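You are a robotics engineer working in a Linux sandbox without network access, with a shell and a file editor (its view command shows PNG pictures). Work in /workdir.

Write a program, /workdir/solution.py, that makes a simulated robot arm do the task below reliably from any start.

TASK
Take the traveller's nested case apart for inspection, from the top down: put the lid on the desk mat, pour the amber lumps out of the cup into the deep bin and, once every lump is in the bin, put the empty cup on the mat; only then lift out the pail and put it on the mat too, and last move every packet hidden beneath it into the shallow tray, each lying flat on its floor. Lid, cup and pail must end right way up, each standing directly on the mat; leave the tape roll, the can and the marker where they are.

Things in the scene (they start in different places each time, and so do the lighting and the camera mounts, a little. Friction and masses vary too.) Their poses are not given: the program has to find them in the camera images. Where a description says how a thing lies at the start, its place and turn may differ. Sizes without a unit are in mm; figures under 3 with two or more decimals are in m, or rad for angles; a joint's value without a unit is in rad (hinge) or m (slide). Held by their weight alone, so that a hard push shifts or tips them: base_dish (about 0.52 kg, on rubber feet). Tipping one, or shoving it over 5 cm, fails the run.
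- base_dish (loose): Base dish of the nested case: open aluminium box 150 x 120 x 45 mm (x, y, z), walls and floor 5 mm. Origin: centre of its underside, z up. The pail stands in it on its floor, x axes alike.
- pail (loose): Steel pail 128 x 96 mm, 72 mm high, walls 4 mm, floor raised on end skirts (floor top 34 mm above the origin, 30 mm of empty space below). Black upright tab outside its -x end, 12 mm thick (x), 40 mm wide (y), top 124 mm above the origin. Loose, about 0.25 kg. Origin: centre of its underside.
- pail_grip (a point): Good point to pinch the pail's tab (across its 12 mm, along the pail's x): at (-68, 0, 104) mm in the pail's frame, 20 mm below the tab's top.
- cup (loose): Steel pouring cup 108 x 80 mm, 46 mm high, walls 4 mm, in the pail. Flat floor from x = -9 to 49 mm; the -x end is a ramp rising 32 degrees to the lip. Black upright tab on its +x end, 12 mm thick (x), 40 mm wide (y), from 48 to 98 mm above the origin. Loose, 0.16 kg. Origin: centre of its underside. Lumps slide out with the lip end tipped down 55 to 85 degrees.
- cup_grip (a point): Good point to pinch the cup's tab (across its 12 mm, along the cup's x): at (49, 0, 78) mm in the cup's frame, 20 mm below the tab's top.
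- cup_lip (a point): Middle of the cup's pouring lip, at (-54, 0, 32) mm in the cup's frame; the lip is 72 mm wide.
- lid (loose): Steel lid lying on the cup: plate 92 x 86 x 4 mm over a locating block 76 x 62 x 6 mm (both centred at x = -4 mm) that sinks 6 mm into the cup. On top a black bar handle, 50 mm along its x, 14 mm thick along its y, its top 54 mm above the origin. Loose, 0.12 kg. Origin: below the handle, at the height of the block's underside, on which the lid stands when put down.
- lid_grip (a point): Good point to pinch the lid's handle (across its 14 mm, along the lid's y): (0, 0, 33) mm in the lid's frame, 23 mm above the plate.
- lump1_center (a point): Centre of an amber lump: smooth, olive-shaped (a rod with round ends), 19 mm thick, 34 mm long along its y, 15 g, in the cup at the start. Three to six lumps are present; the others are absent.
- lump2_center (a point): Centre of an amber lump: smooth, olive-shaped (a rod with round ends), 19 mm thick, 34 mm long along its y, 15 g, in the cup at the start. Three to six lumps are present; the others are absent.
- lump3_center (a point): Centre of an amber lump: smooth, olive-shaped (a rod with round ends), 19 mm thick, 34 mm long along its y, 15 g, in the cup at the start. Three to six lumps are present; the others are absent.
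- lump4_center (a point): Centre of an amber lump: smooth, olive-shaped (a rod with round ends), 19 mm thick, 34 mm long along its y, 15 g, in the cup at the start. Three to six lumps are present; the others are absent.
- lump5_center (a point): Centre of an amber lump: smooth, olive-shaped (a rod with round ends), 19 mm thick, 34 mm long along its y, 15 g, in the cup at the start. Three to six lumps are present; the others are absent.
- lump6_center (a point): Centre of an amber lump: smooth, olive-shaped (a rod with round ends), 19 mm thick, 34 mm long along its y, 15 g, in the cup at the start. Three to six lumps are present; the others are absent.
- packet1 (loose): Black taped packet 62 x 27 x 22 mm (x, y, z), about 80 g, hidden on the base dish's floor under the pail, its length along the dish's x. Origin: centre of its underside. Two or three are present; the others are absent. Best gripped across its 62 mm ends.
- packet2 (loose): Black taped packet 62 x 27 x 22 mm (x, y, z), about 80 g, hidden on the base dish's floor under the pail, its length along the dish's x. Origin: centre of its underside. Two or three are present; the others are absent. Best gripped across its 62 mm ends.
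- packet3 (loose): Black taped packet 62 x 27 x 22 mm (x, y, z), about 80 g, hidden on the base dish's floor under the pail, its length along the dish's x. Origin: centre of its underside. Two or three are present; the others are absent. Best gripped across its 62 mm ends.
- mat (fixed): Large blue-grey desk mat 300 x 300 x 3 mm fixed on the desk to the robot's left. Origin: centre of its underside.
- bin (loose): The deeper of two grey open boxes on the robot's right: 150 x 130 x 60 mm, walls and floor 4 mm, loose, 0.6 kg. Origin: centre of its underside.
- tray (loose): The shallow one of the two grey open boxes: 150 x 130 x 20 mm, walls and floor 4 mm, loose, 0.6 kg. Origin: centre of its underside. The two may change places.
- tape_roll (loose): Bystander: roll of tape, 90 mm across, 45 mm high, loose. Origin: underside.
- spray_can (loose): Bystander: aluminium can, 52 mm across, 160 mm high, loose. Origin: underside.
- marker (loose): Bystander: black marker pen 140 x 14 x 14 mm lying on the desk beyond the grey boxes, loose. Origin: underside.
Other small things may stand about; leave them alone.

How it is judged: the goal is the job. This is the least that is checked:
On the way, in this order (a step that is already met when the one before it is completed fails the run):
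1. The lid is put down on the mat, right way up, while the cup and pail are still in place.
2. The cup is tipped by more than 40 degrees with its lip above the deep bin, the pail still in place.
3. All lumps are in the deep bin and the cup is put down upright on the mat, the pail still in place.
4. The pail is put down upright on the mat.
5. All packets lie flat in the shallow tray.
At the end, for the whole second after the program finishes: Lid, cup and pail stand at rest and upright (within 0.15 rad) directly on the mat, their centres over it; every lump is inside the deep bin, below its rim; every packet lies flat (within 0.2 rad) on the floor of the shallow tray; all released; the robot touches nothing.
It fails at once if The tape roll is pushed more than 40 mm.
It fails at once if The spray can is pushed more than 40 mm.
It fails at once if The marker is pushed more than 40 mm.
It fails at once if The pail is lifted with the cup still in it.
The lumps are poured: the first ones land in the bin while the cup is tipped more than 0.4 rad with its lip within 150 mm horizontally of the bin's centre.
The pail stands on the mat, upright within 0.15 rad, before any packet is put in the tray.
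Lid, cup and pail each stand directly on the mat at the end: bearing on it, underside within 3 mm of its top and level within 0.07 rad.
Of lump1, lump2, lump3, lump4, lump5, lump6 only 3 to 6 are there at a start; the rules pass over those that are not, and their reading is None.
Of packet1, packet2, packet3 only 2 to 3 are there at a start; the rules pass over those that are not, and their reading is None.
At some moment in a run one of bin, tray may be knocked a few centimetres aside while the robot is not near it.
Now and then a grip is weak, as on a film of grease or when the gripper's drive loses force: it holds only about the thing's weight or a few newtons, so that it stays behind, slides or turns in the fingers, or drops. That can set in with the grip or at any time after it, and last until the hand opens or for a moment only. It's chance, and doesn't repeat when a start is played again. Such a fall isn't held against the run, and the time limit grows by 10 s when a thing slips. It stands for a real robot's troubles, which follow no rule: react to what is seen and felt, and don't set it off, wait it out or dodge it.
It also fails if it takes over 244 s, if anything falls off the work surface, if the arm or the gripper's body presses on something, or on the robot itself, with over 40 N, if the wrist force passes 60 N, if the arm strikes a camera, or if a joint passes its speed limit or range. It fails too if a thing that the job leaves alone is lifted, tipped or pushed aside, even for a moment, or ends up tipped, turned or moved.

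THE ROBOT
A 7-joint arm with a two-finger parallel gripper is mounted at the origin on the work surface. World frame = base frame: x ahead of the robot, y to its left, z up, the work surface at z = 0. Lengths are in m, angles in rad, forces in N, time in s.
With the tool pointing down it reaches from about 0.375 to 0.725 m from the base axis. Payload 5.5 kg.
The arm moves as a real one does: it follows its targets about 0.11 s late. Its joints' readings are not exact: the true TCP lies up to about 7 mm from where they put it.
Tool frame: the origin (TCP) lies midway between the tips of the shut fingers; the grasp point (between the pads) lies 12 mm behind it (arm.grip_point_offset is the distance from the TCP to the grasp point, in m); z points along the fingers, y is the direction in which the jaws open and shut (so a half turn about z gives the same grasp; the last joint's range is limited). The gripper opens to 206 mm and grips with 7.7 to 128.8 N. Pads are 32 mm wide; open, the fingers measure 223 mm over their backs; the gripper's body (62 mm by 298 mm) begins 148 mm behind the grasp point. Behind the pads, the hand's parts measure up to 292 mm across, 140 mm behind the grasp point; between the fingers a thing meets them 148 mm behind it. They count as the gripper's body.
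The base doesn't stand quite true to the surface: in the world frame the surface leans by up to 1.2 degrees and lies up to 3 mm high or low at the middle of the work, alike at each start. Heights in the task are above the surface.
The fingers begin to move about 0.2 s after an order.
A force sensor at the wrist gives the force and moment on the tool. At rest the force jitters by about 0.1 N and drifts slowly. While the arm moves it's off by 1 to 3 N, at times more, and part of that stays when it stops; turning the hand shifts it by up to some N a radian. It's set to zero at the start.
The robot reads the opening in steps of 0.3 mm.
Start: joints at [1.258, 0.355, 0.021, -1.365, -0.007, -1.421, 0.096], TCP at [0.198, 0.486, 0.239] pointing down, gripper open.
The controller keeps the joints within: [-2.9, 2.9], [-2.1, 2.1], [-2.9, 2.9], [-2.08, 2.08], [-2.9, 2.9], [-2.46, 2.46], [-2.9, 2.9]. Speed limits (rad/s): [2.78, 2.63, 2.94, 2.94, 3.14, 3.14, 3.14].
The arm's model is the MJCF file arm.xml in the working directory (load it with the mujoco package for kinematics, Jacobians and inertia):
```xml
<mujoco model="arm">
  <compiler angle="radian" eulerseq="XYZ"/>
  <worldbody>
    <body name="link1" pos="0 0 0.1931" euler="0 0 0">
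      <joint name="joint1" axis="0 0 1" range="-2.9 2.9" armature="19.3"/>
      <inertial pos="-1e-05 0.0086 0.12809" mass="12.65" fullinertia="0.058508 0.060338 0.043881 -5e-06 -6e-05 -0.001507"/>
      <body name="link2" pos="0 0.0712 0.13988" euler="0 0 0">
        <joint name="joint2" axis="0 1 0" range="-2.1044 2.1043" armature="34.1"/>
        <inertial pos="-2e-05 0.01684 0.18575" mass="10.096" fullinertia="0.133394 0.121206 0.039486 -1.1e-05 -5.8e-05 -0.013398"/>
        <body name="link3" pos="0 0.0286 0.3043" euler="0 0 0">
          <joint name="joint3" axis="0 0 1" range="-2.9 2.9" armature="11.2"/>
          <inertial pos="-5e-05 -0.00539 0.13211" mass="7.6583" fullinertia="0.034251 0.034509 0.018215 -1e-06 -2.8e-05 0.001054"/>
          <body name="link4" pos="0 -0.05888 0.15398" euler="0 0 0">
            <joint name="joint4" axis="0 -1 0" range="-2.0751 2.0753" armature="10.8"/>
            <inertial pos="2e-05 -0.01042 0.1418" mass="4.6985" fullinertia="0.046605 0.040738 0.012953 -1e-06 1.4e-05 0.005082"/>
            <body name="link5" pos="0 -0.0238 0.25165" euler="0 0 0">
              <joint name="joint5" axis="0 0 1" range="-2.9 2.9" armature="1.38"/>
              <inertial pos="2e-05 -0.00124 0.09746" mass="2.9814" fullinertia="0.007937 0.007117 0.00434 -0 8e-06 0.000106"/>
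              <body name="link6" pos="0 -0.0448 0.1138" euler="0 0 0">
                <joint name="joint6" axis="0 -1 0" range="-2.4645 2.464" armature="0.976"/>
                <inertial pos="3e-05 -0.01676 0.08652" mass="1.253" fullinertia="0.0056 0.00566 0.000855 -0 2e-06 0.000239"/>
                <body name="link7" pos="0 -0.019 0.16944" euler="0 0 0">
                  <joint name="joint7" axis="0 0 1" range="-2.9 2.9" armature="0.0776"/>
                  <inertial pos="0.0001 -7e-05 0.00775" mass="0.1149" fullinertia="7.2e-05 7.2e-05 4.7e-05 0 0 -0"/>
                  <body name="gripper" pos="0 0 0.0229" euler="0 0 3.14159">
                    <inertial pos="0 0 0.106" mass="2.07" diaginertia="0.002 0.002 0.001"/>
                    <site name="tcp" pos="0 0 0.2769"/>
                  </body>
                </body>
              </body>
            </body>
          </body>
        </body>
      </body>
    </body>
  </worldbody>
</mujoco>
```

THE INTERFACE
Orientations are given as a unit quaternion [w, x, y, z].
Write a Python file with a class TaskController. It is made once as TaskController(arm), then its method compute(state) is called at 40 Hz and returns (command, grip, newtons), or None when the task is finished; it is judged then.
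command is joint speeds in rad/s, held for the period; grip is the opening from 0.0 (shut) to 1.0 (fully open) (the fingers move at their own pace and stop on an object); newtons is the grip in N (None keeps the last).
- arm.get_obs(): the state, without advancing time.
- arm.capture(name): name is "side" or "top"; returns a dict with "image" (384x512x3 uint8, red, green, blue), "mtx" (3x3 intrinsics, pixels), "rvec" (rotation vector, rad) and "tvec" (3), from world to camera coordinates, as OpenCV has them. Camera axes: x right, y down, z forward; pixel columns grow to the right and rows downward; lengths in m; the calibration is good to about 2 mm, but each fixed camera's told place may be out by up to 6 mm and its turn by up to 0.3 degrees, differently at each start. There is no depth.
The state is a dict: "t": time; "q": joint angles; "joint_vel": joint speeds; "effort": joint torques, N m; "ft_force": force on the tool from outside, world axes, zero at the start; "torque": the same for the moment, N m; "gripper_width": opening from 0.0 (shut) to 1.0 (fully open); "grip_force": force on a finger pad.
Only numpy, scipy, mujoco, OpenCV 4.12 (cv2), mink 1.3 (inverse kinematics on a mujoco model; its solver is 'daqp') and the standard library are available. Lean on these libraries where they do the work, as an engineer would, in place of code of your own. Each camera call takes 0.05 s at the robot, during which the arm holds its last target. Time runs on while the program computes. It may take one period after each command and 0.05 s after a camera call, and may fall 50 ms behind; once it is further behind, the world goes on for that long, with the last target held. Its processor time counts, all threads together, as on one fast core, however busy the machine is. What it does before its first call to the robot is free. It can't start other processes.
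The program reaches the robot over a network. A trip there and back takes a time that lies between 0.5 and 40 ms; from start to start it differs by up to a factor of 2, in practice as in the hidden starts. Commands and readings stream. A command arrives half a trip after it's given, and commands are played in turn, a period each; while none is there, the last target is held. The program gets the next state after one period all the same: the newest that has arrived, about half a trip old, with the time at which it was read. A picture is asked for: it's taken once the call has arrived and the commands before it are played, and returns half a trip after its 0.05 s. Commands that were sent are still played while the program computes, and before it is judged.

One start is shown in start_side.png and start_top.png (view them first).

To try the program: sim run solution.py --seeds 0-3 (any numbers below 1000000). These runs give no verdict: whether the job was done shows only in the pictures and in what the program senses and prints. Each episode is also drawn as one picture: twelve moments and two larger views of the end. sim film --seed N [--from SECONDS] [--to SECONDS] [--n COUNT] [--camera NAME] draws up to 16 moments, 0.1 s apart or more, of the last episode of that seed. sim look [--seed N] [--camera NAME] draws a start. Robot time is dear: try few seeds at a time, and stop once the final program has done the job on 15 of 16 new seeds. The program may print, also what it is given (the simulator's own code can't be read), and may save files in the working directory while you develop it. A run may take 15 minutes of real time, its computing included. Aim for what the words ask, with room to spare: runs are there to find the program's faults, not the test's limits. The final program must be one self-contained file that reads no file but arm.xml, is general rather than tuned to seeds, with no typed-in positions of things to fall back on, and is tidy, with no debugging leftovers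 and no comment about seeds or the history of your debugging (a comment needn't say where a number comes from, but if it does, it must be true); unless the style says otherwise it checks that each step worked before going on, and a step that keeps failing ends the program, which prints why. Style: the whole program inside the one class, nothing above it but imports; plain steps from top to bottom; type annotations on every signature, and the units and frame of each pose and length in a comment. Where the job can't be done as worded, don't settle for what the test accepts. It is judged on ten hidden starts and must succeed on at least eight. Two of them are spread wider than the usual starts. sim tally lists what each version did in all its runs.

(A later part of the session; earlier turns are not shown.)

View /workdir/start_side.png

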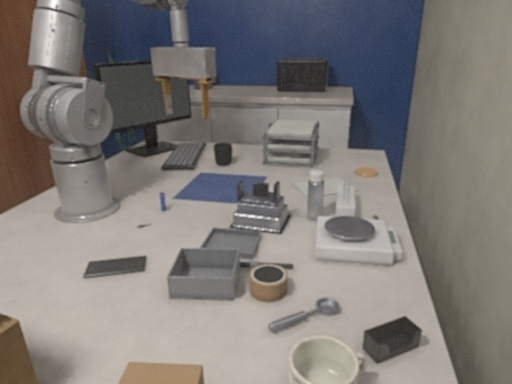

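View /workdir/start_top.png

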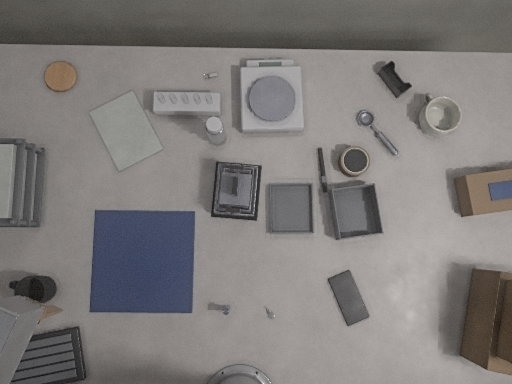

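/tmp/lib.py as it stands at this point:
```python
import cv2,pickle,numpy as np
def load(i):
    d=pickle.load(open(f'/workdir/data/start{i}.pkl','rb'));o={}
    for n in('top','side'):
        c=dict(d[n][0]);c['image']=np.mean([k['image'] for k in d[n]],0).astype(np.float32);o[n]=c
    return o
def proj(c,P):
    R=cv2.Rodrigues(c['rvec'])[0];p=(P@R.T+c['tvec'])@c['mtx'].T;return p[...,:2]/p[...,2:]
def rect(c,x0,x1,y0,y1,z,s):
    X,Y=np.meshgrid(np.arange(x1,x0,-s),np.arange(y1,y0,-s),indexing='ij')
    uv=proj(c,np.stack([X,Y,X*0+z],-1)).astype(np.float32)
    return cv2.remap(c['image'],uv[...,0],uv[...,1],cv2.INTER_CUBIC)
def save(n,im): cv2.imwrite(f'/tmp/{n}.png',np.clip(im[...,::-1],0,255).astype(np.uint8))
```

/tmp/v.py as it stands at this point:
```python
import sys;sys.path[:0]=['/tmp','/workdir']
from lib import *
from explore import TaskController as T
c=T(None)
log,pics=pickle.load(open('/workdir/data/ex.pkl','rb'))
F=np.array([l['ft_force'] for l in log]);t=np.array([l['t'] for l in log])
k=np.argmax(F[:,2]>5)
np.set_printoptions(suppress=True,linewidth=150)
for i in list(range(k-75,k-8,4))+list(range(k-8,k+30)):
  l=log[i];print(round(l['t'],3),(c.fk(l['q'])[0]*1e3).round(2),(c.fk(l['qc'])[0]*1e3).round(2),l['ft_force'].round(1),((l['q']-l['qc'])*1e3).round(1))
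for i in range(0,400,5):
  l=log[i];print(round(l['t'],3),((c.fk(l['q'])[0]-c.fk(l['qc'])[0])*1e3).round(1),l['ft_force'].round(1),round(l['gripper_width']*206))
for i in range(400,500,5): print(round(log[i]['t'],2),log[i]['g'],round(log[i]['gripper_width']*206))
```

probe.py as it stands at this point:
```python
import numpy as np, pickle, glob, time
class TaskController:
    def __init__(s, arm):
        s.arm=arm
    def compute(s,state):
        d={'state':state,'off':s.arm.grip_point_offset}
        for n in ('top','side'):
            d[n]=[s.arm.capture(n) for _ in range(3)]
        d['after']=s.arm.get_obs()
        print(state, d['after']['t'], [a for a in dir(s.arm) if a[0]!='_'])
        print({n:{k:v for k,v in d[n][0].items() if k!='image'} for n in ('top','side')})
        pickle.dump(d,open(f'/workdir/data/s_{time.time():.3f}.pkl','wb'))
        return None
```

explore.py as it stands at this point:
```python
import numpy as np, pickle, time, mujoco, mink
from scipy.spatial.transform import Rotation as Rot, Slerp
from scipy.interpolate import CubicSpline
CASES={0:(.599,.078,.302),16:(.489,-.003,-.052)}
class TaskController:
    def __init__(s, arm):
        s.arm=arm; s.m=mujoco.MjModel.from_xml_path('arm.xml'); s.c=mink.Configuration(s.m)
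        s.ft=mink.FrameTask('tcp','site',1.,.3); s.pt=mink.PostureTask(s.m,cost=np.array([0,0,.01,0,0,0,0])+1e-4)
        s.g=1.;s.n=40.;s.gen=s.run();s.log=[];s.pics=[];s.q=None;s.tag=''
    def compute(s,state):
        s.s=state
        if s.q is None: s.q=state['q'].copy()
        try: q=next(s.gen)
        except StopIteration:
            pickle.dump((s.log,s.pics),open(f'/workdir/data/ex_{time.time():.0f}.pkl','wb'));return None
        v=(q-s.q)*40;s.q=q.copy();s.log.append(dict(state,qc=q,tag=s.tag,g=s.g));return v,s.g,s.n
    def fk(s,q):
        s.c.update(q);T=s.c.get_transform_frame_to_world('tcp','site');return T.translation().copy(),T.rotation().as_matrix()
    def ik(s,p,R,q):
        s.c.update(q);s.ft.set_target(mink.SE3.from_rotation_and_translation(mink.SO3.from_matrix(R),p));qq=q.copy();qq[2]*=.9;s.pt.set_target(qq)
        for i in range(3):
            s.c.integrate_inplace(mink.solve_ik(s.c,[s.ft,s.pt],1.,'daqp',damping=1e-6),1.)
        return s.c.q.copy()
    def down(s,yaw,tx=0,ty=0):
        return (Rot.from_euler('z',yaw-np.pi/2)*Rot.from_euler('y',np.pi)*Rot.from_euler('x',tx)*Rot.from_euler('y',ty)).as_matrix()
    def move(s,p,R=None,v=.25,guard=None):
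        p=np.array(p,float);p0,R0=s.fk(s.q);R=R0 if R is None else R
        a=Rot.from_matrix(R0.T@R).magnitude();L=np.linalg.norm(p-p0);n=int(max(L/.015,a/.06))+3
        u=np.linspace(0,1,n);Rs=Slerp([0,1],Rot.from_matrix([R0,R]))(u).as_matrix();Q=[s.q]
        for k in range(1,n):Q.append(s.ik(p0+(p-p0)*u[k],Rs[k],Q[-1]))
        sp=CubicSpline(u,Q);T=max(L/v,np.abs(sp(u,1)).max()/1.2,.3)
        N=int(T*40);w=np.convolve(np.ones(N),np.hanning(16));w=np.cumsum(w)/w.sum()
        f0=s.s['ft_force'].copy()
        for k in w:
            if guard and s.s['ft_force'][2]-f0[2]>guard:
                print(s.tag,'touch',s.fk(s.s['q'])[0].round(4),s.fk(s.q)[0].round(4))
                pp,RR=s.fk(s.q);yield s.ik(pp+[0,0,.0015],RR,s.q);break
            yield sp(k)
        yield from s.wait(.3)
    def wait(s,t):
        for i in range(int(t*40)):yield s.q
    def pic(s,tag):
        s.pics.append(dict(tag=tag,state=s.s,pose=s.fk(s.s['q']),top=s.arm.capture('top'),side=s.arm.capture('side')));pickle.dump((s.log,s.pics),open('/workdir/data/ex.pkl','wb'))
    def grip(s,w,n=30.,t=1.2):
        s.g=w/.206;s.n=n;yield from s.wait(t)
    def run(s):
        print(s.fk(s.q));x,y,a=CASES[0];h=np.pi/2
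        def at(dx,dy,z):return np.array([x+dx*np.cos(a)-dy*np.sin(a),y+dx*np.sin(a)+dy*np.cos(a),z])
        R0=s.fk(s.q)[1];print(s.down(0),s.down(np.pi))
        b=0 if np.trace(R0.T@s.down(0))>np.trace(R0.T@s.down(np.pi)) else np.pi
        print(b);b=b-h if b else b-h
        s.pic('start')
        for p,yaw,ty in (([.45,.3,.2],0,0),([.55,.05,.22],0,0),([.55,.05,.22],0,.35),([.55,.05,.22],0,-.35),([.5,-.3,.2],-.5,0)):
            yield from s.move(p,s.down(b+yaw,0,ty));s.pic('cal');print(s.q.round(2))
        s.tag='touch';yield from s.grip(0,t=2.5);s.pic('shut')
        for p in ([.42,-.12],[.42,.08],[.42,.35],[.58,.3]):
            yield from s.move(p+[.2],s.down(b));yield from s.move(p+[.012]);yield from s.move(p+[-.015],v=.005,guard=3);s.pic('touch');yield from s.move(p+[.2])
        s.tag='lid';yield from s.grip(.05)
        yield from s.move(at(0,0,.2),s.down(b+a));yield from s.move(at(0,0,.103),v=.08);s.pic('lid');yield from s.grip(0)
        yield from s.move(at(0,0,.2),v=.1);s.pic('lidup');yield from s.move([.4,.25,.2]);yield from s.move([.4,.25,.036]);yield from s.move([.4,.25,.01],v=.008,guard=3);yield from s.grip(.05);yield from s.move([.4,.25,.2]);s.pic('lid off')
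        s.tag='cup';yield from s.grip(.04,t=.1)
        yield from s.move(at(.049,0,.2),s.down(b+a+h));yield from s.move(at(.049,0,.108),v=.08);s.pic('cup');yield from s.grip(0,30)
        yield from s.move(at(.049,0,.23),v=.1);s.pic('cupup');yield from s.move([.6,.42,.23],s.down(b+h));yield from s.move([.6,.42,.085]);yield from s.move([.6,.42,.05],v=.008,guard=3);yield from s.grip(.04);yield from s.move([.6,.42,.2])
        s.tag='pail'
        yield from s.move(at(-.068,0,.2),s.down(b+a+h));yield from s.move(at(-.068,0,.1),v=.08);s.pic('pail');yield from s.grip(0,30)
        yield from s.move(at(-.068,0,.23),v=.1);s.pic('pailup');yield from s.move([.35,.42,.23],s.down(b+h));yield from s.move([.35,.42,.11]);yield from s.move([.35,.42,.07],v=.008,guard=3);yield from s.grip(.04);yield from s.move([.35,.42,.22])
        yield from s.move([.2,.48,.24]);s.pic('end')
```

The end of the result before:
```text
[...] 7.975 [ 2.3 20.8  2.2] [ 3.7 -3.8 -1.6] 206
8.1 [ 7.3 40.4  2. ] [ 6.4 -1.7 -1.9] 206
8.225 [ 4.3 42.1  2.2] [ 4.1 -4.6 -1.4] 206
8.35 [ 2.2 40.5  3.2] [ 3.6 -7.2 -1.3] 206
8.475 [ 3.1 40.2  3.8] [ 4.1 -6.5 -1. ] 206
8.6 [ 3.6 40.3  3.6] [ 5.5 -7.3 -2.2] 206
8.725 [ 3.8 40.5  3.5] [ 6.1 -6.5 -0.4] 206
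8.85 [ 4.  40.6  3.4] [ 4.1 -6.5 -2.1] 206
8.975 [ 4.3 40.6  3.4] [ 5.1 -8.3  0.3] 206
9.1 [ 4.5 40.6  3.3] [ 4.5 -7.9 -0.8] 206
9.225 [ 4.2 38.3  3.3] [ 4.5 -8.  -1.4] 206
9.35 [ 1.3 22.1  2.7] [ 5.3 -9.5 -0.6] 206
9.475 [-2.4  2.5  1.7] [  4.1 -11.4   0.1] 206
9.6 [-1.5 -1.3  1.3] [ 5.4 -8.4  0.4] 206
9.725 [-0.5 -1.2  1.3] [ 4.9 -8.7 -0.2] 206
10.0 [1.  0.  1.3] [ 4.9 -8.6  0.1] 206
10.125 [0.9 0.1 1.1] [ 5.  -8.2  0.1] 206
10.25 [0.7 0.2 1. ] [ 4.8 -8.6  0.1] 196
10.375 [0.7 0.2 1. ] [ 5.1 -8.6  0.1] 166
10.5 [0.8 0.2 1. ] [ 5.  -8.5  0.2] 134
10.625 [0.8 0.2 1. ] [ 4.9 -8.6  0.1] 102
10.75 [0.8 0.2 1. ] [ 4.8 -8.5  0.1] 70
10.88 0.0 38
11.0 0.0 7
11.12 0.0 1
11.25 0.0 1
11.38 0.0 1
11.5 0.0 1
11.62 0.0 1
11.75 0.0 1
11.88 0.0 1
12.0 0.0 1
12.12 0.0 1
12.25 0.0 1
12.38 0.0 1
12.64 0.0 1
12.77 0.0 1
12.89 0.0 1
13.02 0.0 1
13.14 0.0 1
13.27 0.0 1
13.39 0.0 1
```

```bash
cd /workdir; python - <<'E'
s=open('explore.py').read()
s=s.replace("CASES={0:(.599,.078,.302)","CASES={0:(.658,.116,.026)")
a=s.index("        for p,yaw,ty in");b=s.index("        s.tag='lid'")
s=s[:a]+"""        for w,ty in ((0,.5),(.08,.5),(.08,.7),(0,.7)):
            s.g=w/.206;yield from s.move(at(-.03,0,.19),s.down(b+a,0,ty));yield from s.wait(.4);s.pic('cal');print(s.q.round(2))
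"""+s[b:]
s=s.replace("yield from s.move(at(0,0,.103),v=.08);","yield from s.move(at(0,0,.108),v=.08);yield from s.move(at(0,0,.085),v=.005,guard=3);yield from s.move(s.fk(s.q)[0]+[0,0,.010]);")
s=s.replace("[0,0,.0015]","[0,0,.003]").replace("at(.049,0,.108)","at(.049,0,.112)").replace("at(-.068,0,.1)","at(-.068,0,.104)").replace("[.4,.25,","[.4,.28,").replace("[.6,.42,","[.55,.44,").replace("[.35,.42,","[.34,.44,").replace("grip(0,30)","grip(0,15)").replace("s.grip(0)","s.grip(0,15)").replace(".036]",".04]").replace(".085]);yield from s.move([.55",".09]);yield from s.move([.55").replace(".11]);",".115]);")
open('explore.py','w').write(s)
E
time sim run explore.py --seeds 0 | tail -22
```

```text
seed 0: ran (68.64 s, 0.34 s of it while the program computed)
  peaks (forces smoothed over 0.04 s; joint_speed as a share of its limit): {'wrist_N': 27.68, 'joint_speed': 0.43}
  printed:
    (array([0.19783861, 0.48587409, 0.23810811]), array([[ 3.77227711e-01,  9.26120445e-01, -4.17710476e-04],
           [ 9.26120029e-01, -3.77227939e-01, -8.80241781e-04],
           [-9.72781972e-04, -5.47984452e-05, -9.99999525e-01]]))
    [[-2.22044605e-16  1.00000000e+00  2.46519033e-32]
     [ 1.00000000e+00  2.22044605e-16 -1.22464680e-16]
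     [-1.22464680e-16  0.00000000e+00 -1.00000000e+00]] [[-2.22044605e-16 -1.00000000e+00  2.46519033e-32]
     [-1.00000000e+00  2.22044605e-16  1.22464680e-16]
     [-1.22464680e-16  0.00000000e+00 -1.00000000e+00]]
    0
    [ 0.37  0.21  0.   -1.92 -0.31 -0.55  0.57]
    [ 0.37  0.21  0.   -1.92 -0.31 -0.55  0.57]
    [ 1.    0.37 -0.67 -2.08 -0.3  -0.12  0.71]
    [ 1.    0.37 -0.67 -2.08 -0.3  -0.12  0.7 ]
    lid touch [0.6593 0.1162 0.0959] [0.658  0.116  0.0943]
    lid touch [0.4012 0.281  0.0256] [0.4    0.28   0.0239]
    cup touch [0.5511 0.4406 0.0712] [0.55   0.44   0.0693]
    pail touch [0.341  0.441  0.0873] [0.34   0.44   0.0855]
seed 0 drawn, picture: /workdir/pics/film_27_0.png
1 run

real	1m6.149s
user	0m0.031s
sys	0m0.012s
```

```bash
cd /tmp; cp /workdir/data/ex.pkl ex0.pkl; cat > v.py <<'E'
from lib import *
np.set_printoptions(suppress=True,linewidth=150)
log,pics=pickle.load(open('/workdir/data/ex.pkl','rb'))
for p in pics: print(p['tag'],round(p['state']['t'],1),p['state']['ft_force'].round(2),p['state']['torque'].round(3),round(p['state']['gripper_width']*206,1),p['state']['grip_force'])
o=[]
for p in [pics[k] for k in (1,2,3,5,6,8,9,11)]:
  r=[]
  for n in('top','side'):
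    c=p['pose'][0] if p['tag']=='cal' or n=='side' else np.array([.658,.116,.05])
    u=proj(p[n],c);im=cv2.getRectSubPix(p[n]['image'],(80,80),(u[0],u[1]));im=cv2.resize(im,None,fx=6,fy=6,interpolation=cv2.INTER_CUBIC)
    w=p['state']['gripper_width']*.103
    for s in(-1,1):
     for k in (-.016,.016):
      v=(proj(p[n],p['pose'][0]+p['pose'][1]@[k,w*s,0])-u+[40,40])*6;cv2.circle(im,tuple(v.astype(int)),2,(255,0,0),-1)
    r.append(im)
  o.append(np.hstack(r))
save('a',np.vstack([np.hstack(o[k*2:k*2+2]) for k in range(4)]))
p=pics[-1];save('b',np.hstack([rect(p['top'],.25,.85,-.05,.55,.02,.0007),cv2.resize(p['side']['image'][130:250,190:360],(1000,858),interpolation=cv2.INTER_CUBIC)[:857+1]]))
for l in log[::3]:
  if l['tag']=='cup' and l['g']==0 and l['t']<pics[9]['state']['t']: print(round(l['t'],2),l['ft_force'].round(1),l['torque'].round(2),round(l['gripper_width']*206,1),round(l['grip_force'],1))
E
python v.py
```

View /tmp/a.png

View /tmp/b.png

```text
start 0.0 [0. 0. 0.] [-0.001 -0.001 -0.002] 206.0 0.0
cal 3.5 [ 4.43 -4.76  3.13] [-0.127  0.927 -0.136] 0.5 0.0
cal 5.0 [ 4.32 -4.71  3.22] [-0.13   0.923 -0.139] 80.0 0.0
cal 7.3 [ 4.16 -4.71  4.3 ] [-0.102  1.304 -0.172] 80.0 0.0
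cal 8.9 [ 3.99 -4.99  4.2 ] [-0.104  1.296 -0.173] 0.5 0.0
lid 20.3 [ 5.19 -4.87 -0.19] [-0.163 -0.172 -0.054] 50.1 0.0
lidup 23.2 [ 5.02 -5.09 -1.08] [-0.192 -0.188 -0.06 ] 13.9 14.962572008371353
lid off 31.6 [ 4.84 -5.04  0.19] [-0.172 -0.151 -0.056] 50.1 0.0
cup 36.1 [-2.74  0.13  0.4 ] [-0.015  0.094  0.004] 40.0 0.0
cupup 39.3 [-2.92  0.55 -2.23] [-0.011  0.03  -0.001] 12.0 14.995398223400116
pail 52.1 [-3.    0.04 -0.26] [-0.015  0.091  0.006] 40.0 0.0
pailup 55.4 [-2.81  0.33 -3.  ] [-0.022  0.232  0.002] 12.0 15.00834122300148
end 66.9 [-2.47  0.48  0.03] [0.006 0.08  0.005] 40.0 0.0
36.34 [-2.7  0.1  0.5] [-0.01  0.08  0.01] 40.0 0.0
36.42 [-2.8  0.2  0.5] [-0.01  0.08  0.  ] 40.0 0.0
36.49 [-2.9  0.   0.4] [-0.01  0.09  0.  ] 40.0 0.0
36.57 [-2.8  0.1  0.4] [-0.01  0.08  0.01] 34.4 0.0
36.64 [-4.   0.   0.8] [-0.01  0.32  0.01] 18.4 0.2
36.72 [-2.5  0.2  0.7] [-0.   -0.14  0.01] 12.0 15.0
36.79 [-2.4  0.2  0.8] [-0.02 -0.14  0.01] 12.0 15.0
36.87 [-2.5  0.1  0.7] [-0.02 -0.14  0.01] 12.0 15.0
36.94 [-2.6  0.2 -1.8] [-0.01  0.    0.  ] 12.0 15.0
37.02 [-2.6  0.2 -1.9] [-0.02  0.01  0.01] 12.0 15.0
37.09 [-2.7  0.1 -1.9] [-0.02  0.    0.01] 12.0 15.0
37.17 [-2.8  0.1 -1.8] [-0.03  0.01  0.01] 12.0 15.0
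37.24 [-2.9 -0.  -1.9] [-0.03  0.01  0.01] 12.0 15.0
37.32 [-2.7 -0.1 -1.8] [-0.03  0.01  0.  ] 12.0 15.0
37.39 [-2.8 -0.2 -1.9] [-0.04  0.01  0.01] 12.0 15.0
37.47 [-2.7  0.1 -1.8] [-0.03  0.01  0.01] 12.0 15.0
37.54 [-2.7 -0.2 -1.9] [-0.04  0.02  0.  ] 12.0 15.0
37.62 [-2.8 -0.2 -1.9] [-0.03  0.04  0.01] 12.0 15.0
37.69 [-3.7 -0.3 -2.2] [-0.04  0.23 -0.01] 12.0 15.0
37.77 [-3.4 -0.5 -3. ] [-0.06  0.18  0.01] 12.0 15.0
37.84 [-2.5  0.1 -3. ] [-0.01 -0.07  0.01] 12.0 15.0
37.92 [-3.4 -0.1 -2.4] [-0.03  0.08 -0.  ] 12.0 15.0
37.99 [-2.5  0.5 -2.9] [-0.01  0.01  0.01] 12.0 15.0
38.07 [-2.7  0.8 -2.4] [-0.01 -0.02  0.01] 12.0 15.0
38.14 [-3.   0.5 -1.8] [-0.05 -0.02  0.01] 12.0 15.0
38.22 [-2.8 -0.2 -1.6] [-0.02  0.01  0.  ] 12.0 15.0
38.29 [-3.6  0.8 -2.3] [-0.02  0.02  0.01] 12.0 15.0
38.37 [-3.2 -0.6 -2.1] [-0.03  0.04  0.01] 12.0 15.0
38.44 [-2.4 -0.4 -1.9] [-0.03  0.01  0.01] 12.0 15.0
38.52 [-3. -0. -2.] [-0.01  0.02  0.01] 12.0 15.0
38.59 [-3.3 -0.  -2.9] [-0.03  0.03  0.  ] 12.0 15.0
38.67 [-2.9  0.6 -2.6] [-0.02  0.02  0.  ] 12.0 15.0
38.74 [-2.7  0.6 -2. ] [-0.03  0.02  0.01] 12.0 15.0
38.82 [-3.1  0.9 -2. ] [-0.02  0.05  0.01] 12.0 15.0
38.89 [-3.  -0.3 -1.4] [-0.03  0.06  0.  ] 12.0 15.0
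38.97 [-2.6  0.7 -0.6] [-0.02  0.05  0.  ] 12.0 15.0
39.04 [-2.4  0.4 -0.6] [-0.01 -0.02  0.  ] 12.0 15.0
39.12 [-3.2  0.7 -3.3] [-0.    0.09  0.  ] 12.0 15.0
39.19 [-3.   0.4 -2.5] [-0.03  0.02  0.01] 12.0 15.0
39.27 [-2.9  0.1 -2.5] [-0.03  0.02  0.01] 12.0 15.0
```

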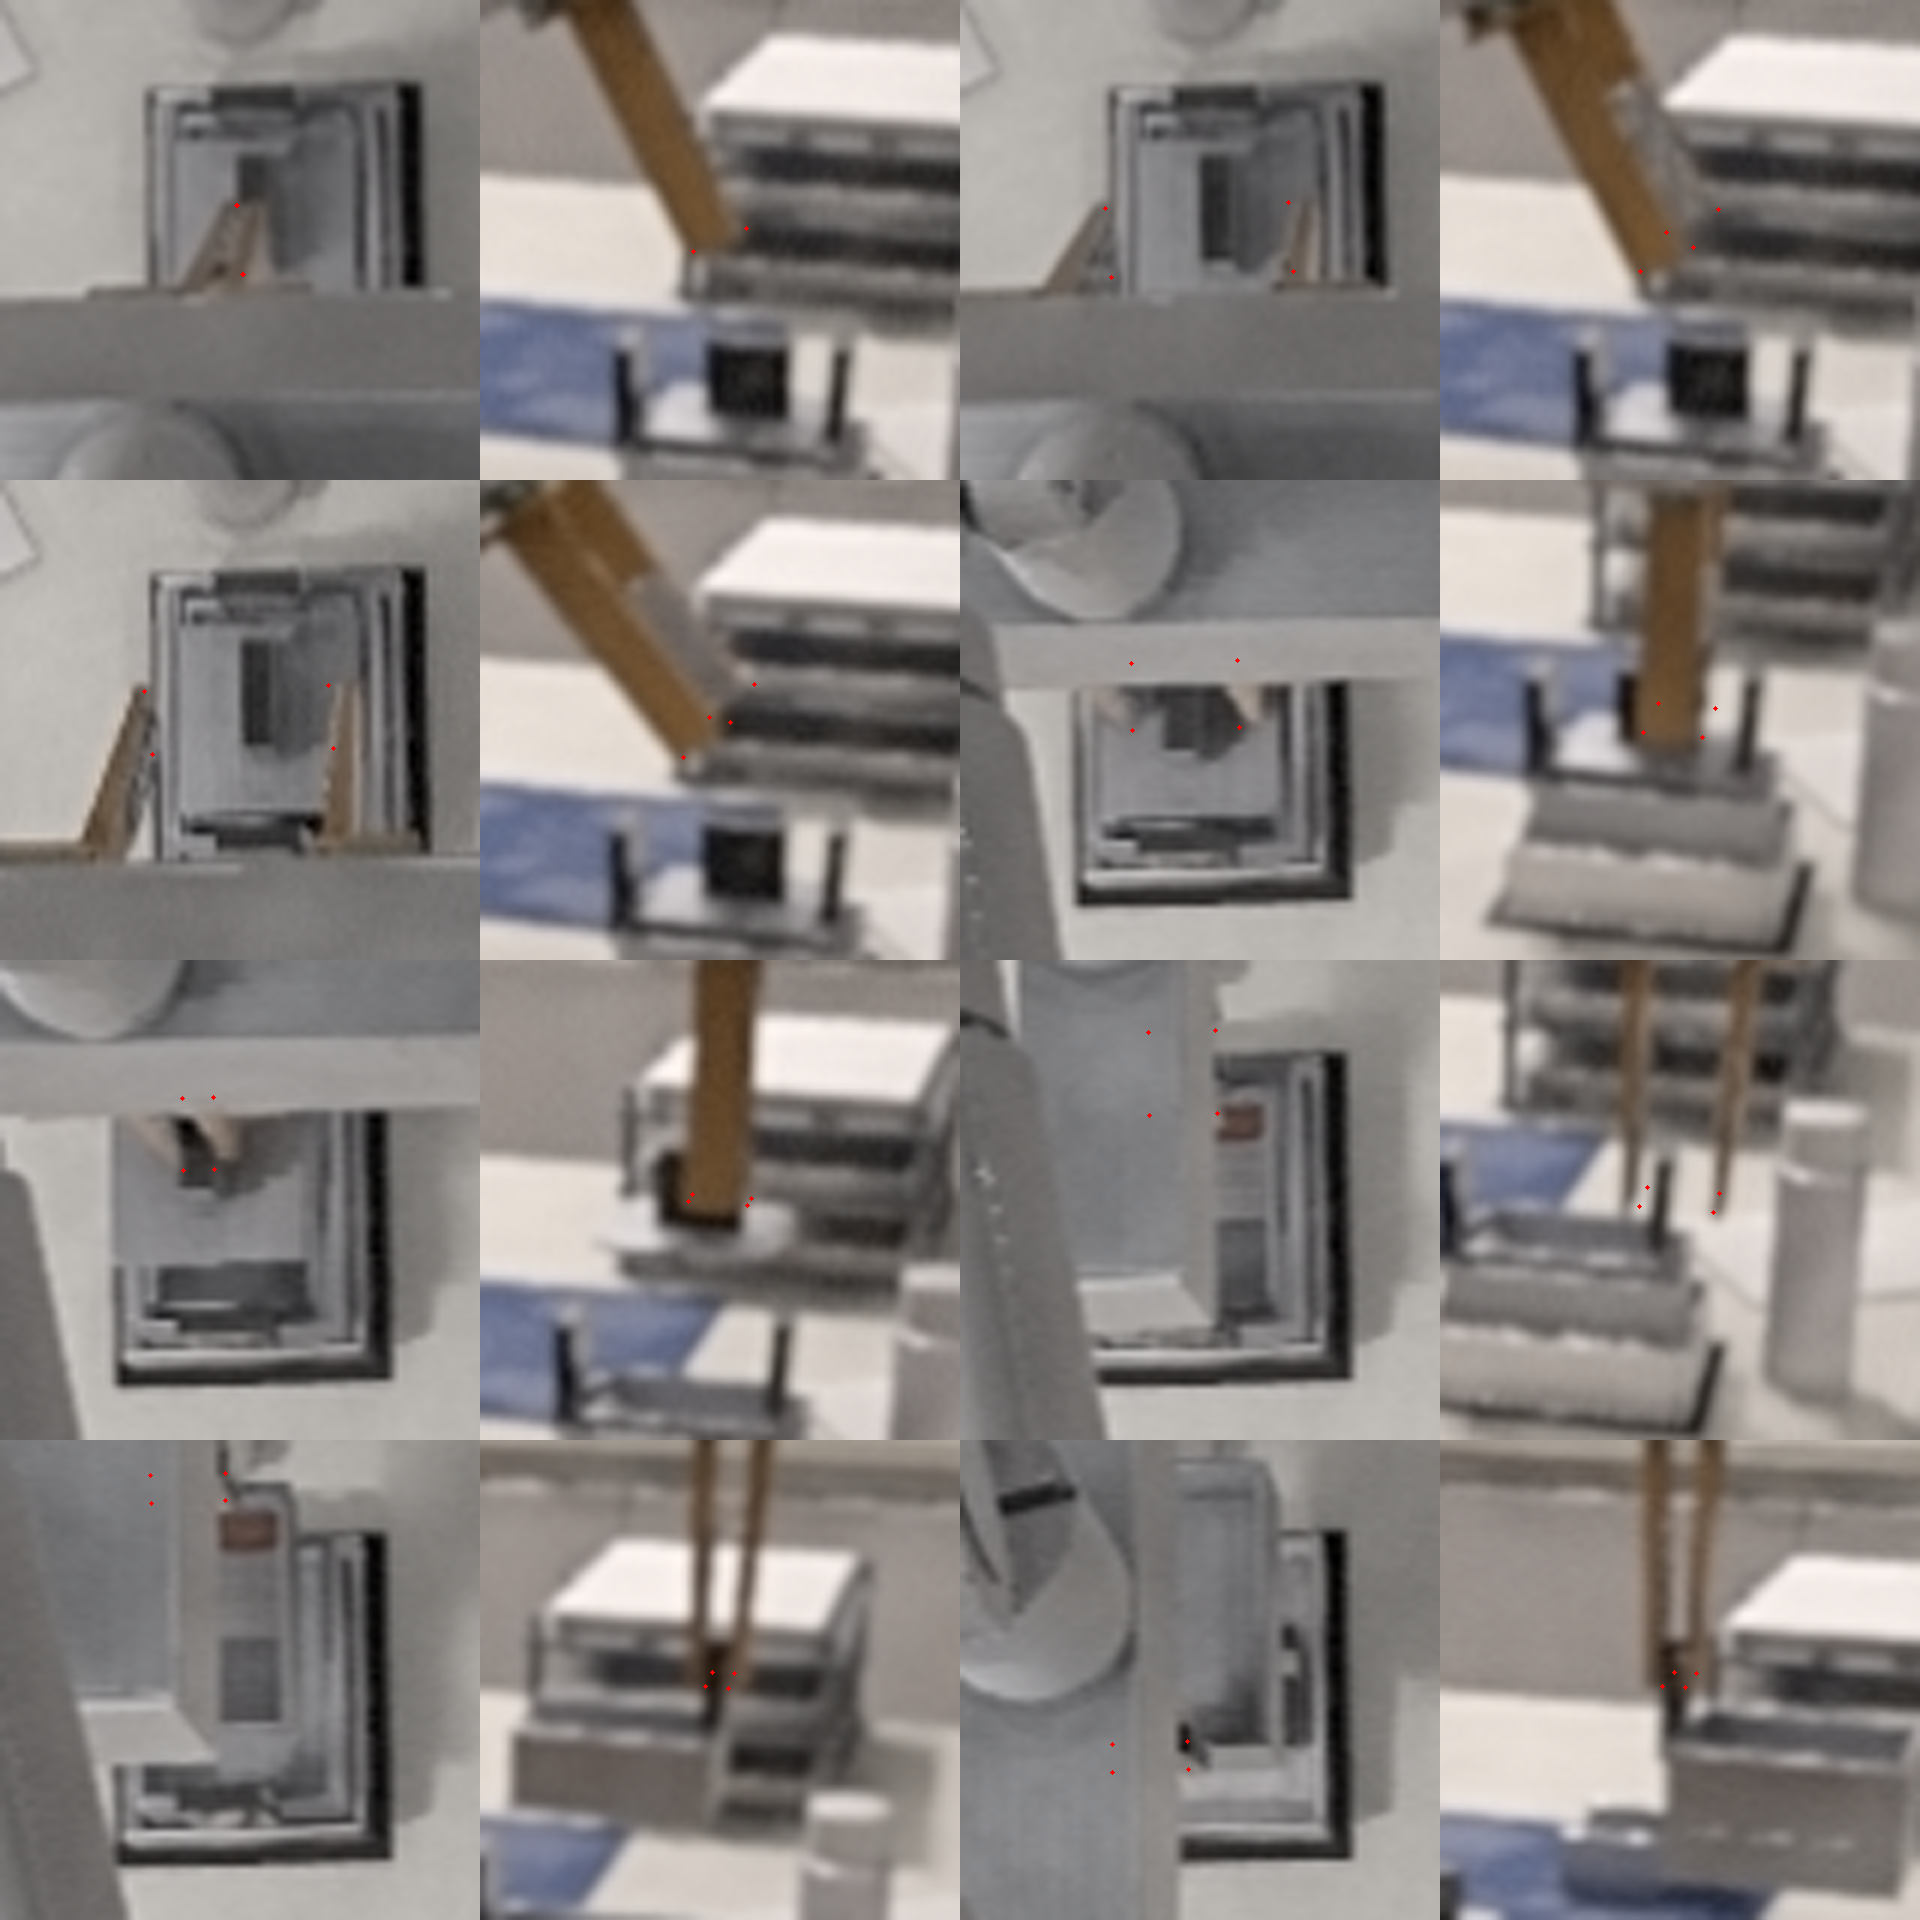

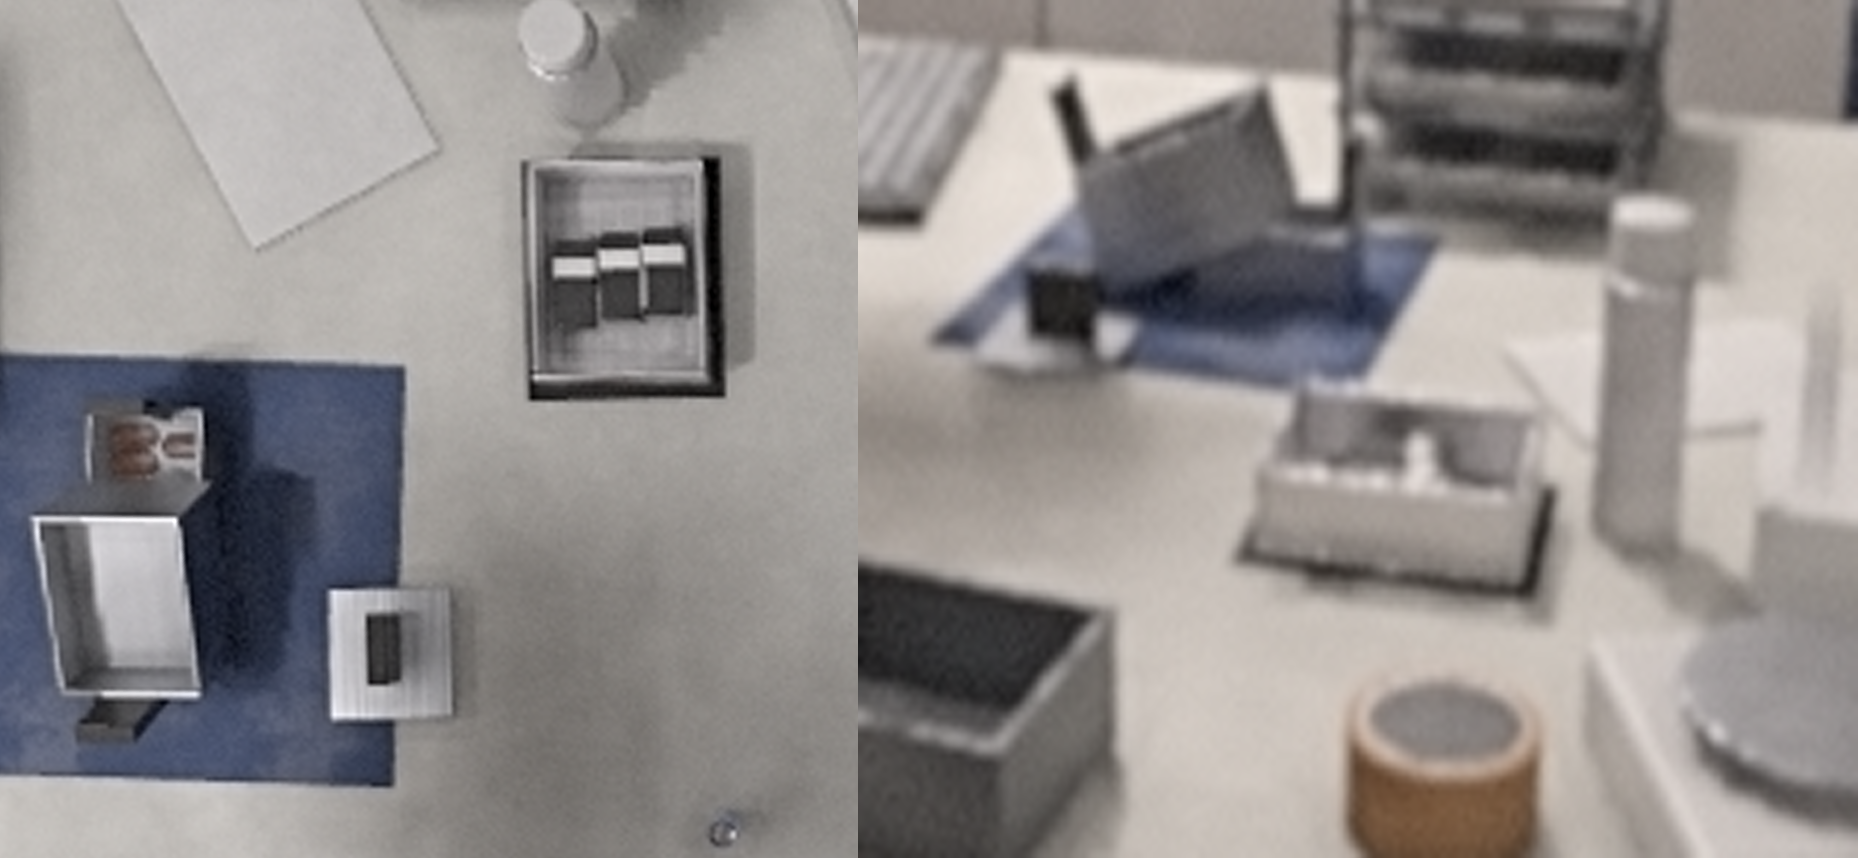

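```bash
cd /workdir; rm data/start*.pkl; python - <<'E'
s=open('explore.py').read()
a=s.index("    def run(s):")
s=s[:a]+"""    def run(s):
        s.pic('start');c=s.pics[0]['top'];import cv2;C=-cv2.Rodrigues(c['rvec'])[0].T@c['tvec']
        s.g=0;yield from s.move([.63,C[1],.21],s.down(-np.pi/2,0,.6),v=.35);yield from s.wait(.3);s.pic('cal')
        n=f'{time.time():.3f}';print(n);pickle.dump(s.pics,open(f'/workdir/data/c_{n}.pkl','wb'))
"""
s=s.replace(";pickle.dump((s.log,s.pics),open('/workdir/data/ex.pkl','wb'))","").replace("pickle.dump((s.log,s.pics),open(f'/workdir/data/ex_{time.time():.0f}.pkl','wb'));","")
open('probe.py','w').write(s)
E
sim run probe.py --seeds 0-23 > /tmp/o.txt; python - <<'E'
import re,os
for s,n in re.findall(r'seed (\d+): ran.*?printed:\s+([\d.]+)',open('/tmp/o.txt').read(),re.S): os.rename(f'/workdir/data/c_{n}.pkl',f'/workdir/data/cal{s}.pkl')
E
cd /tmp; cat > v.py <<'E'
from lib import *
o=[]
for i in range(24):
  p=pickle.load(open(f'/workdir/data/cal{i}.pkl','rb'))[1]
  for n in('top','side'):
    u=proj(p[n],p['pose'][0]+p['pose'][1]@[0,0,-.02]);im=cv2.getRectSubPix(p[n]['image'],(47,47),(u[0],u[1]));im=cv2.resize(im,None,fx=5,fy=5,interpolation=cv2.INTER_CUBIC)
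    for k in (-.016,.016):
      v=(proj(p[n],p['pose'][0]+p['pose'][1]@[k,0,0])-u+23.5)*5;cv2.circle(im,tuple(v.astype(int)),2,(255,0,0),-1)
    o.append(im)
save('a',np.vstack([np.hstack(o[k*8:k*8+8]) for k in range(6)]))
E
python v.py
```

View /tmp/a.png

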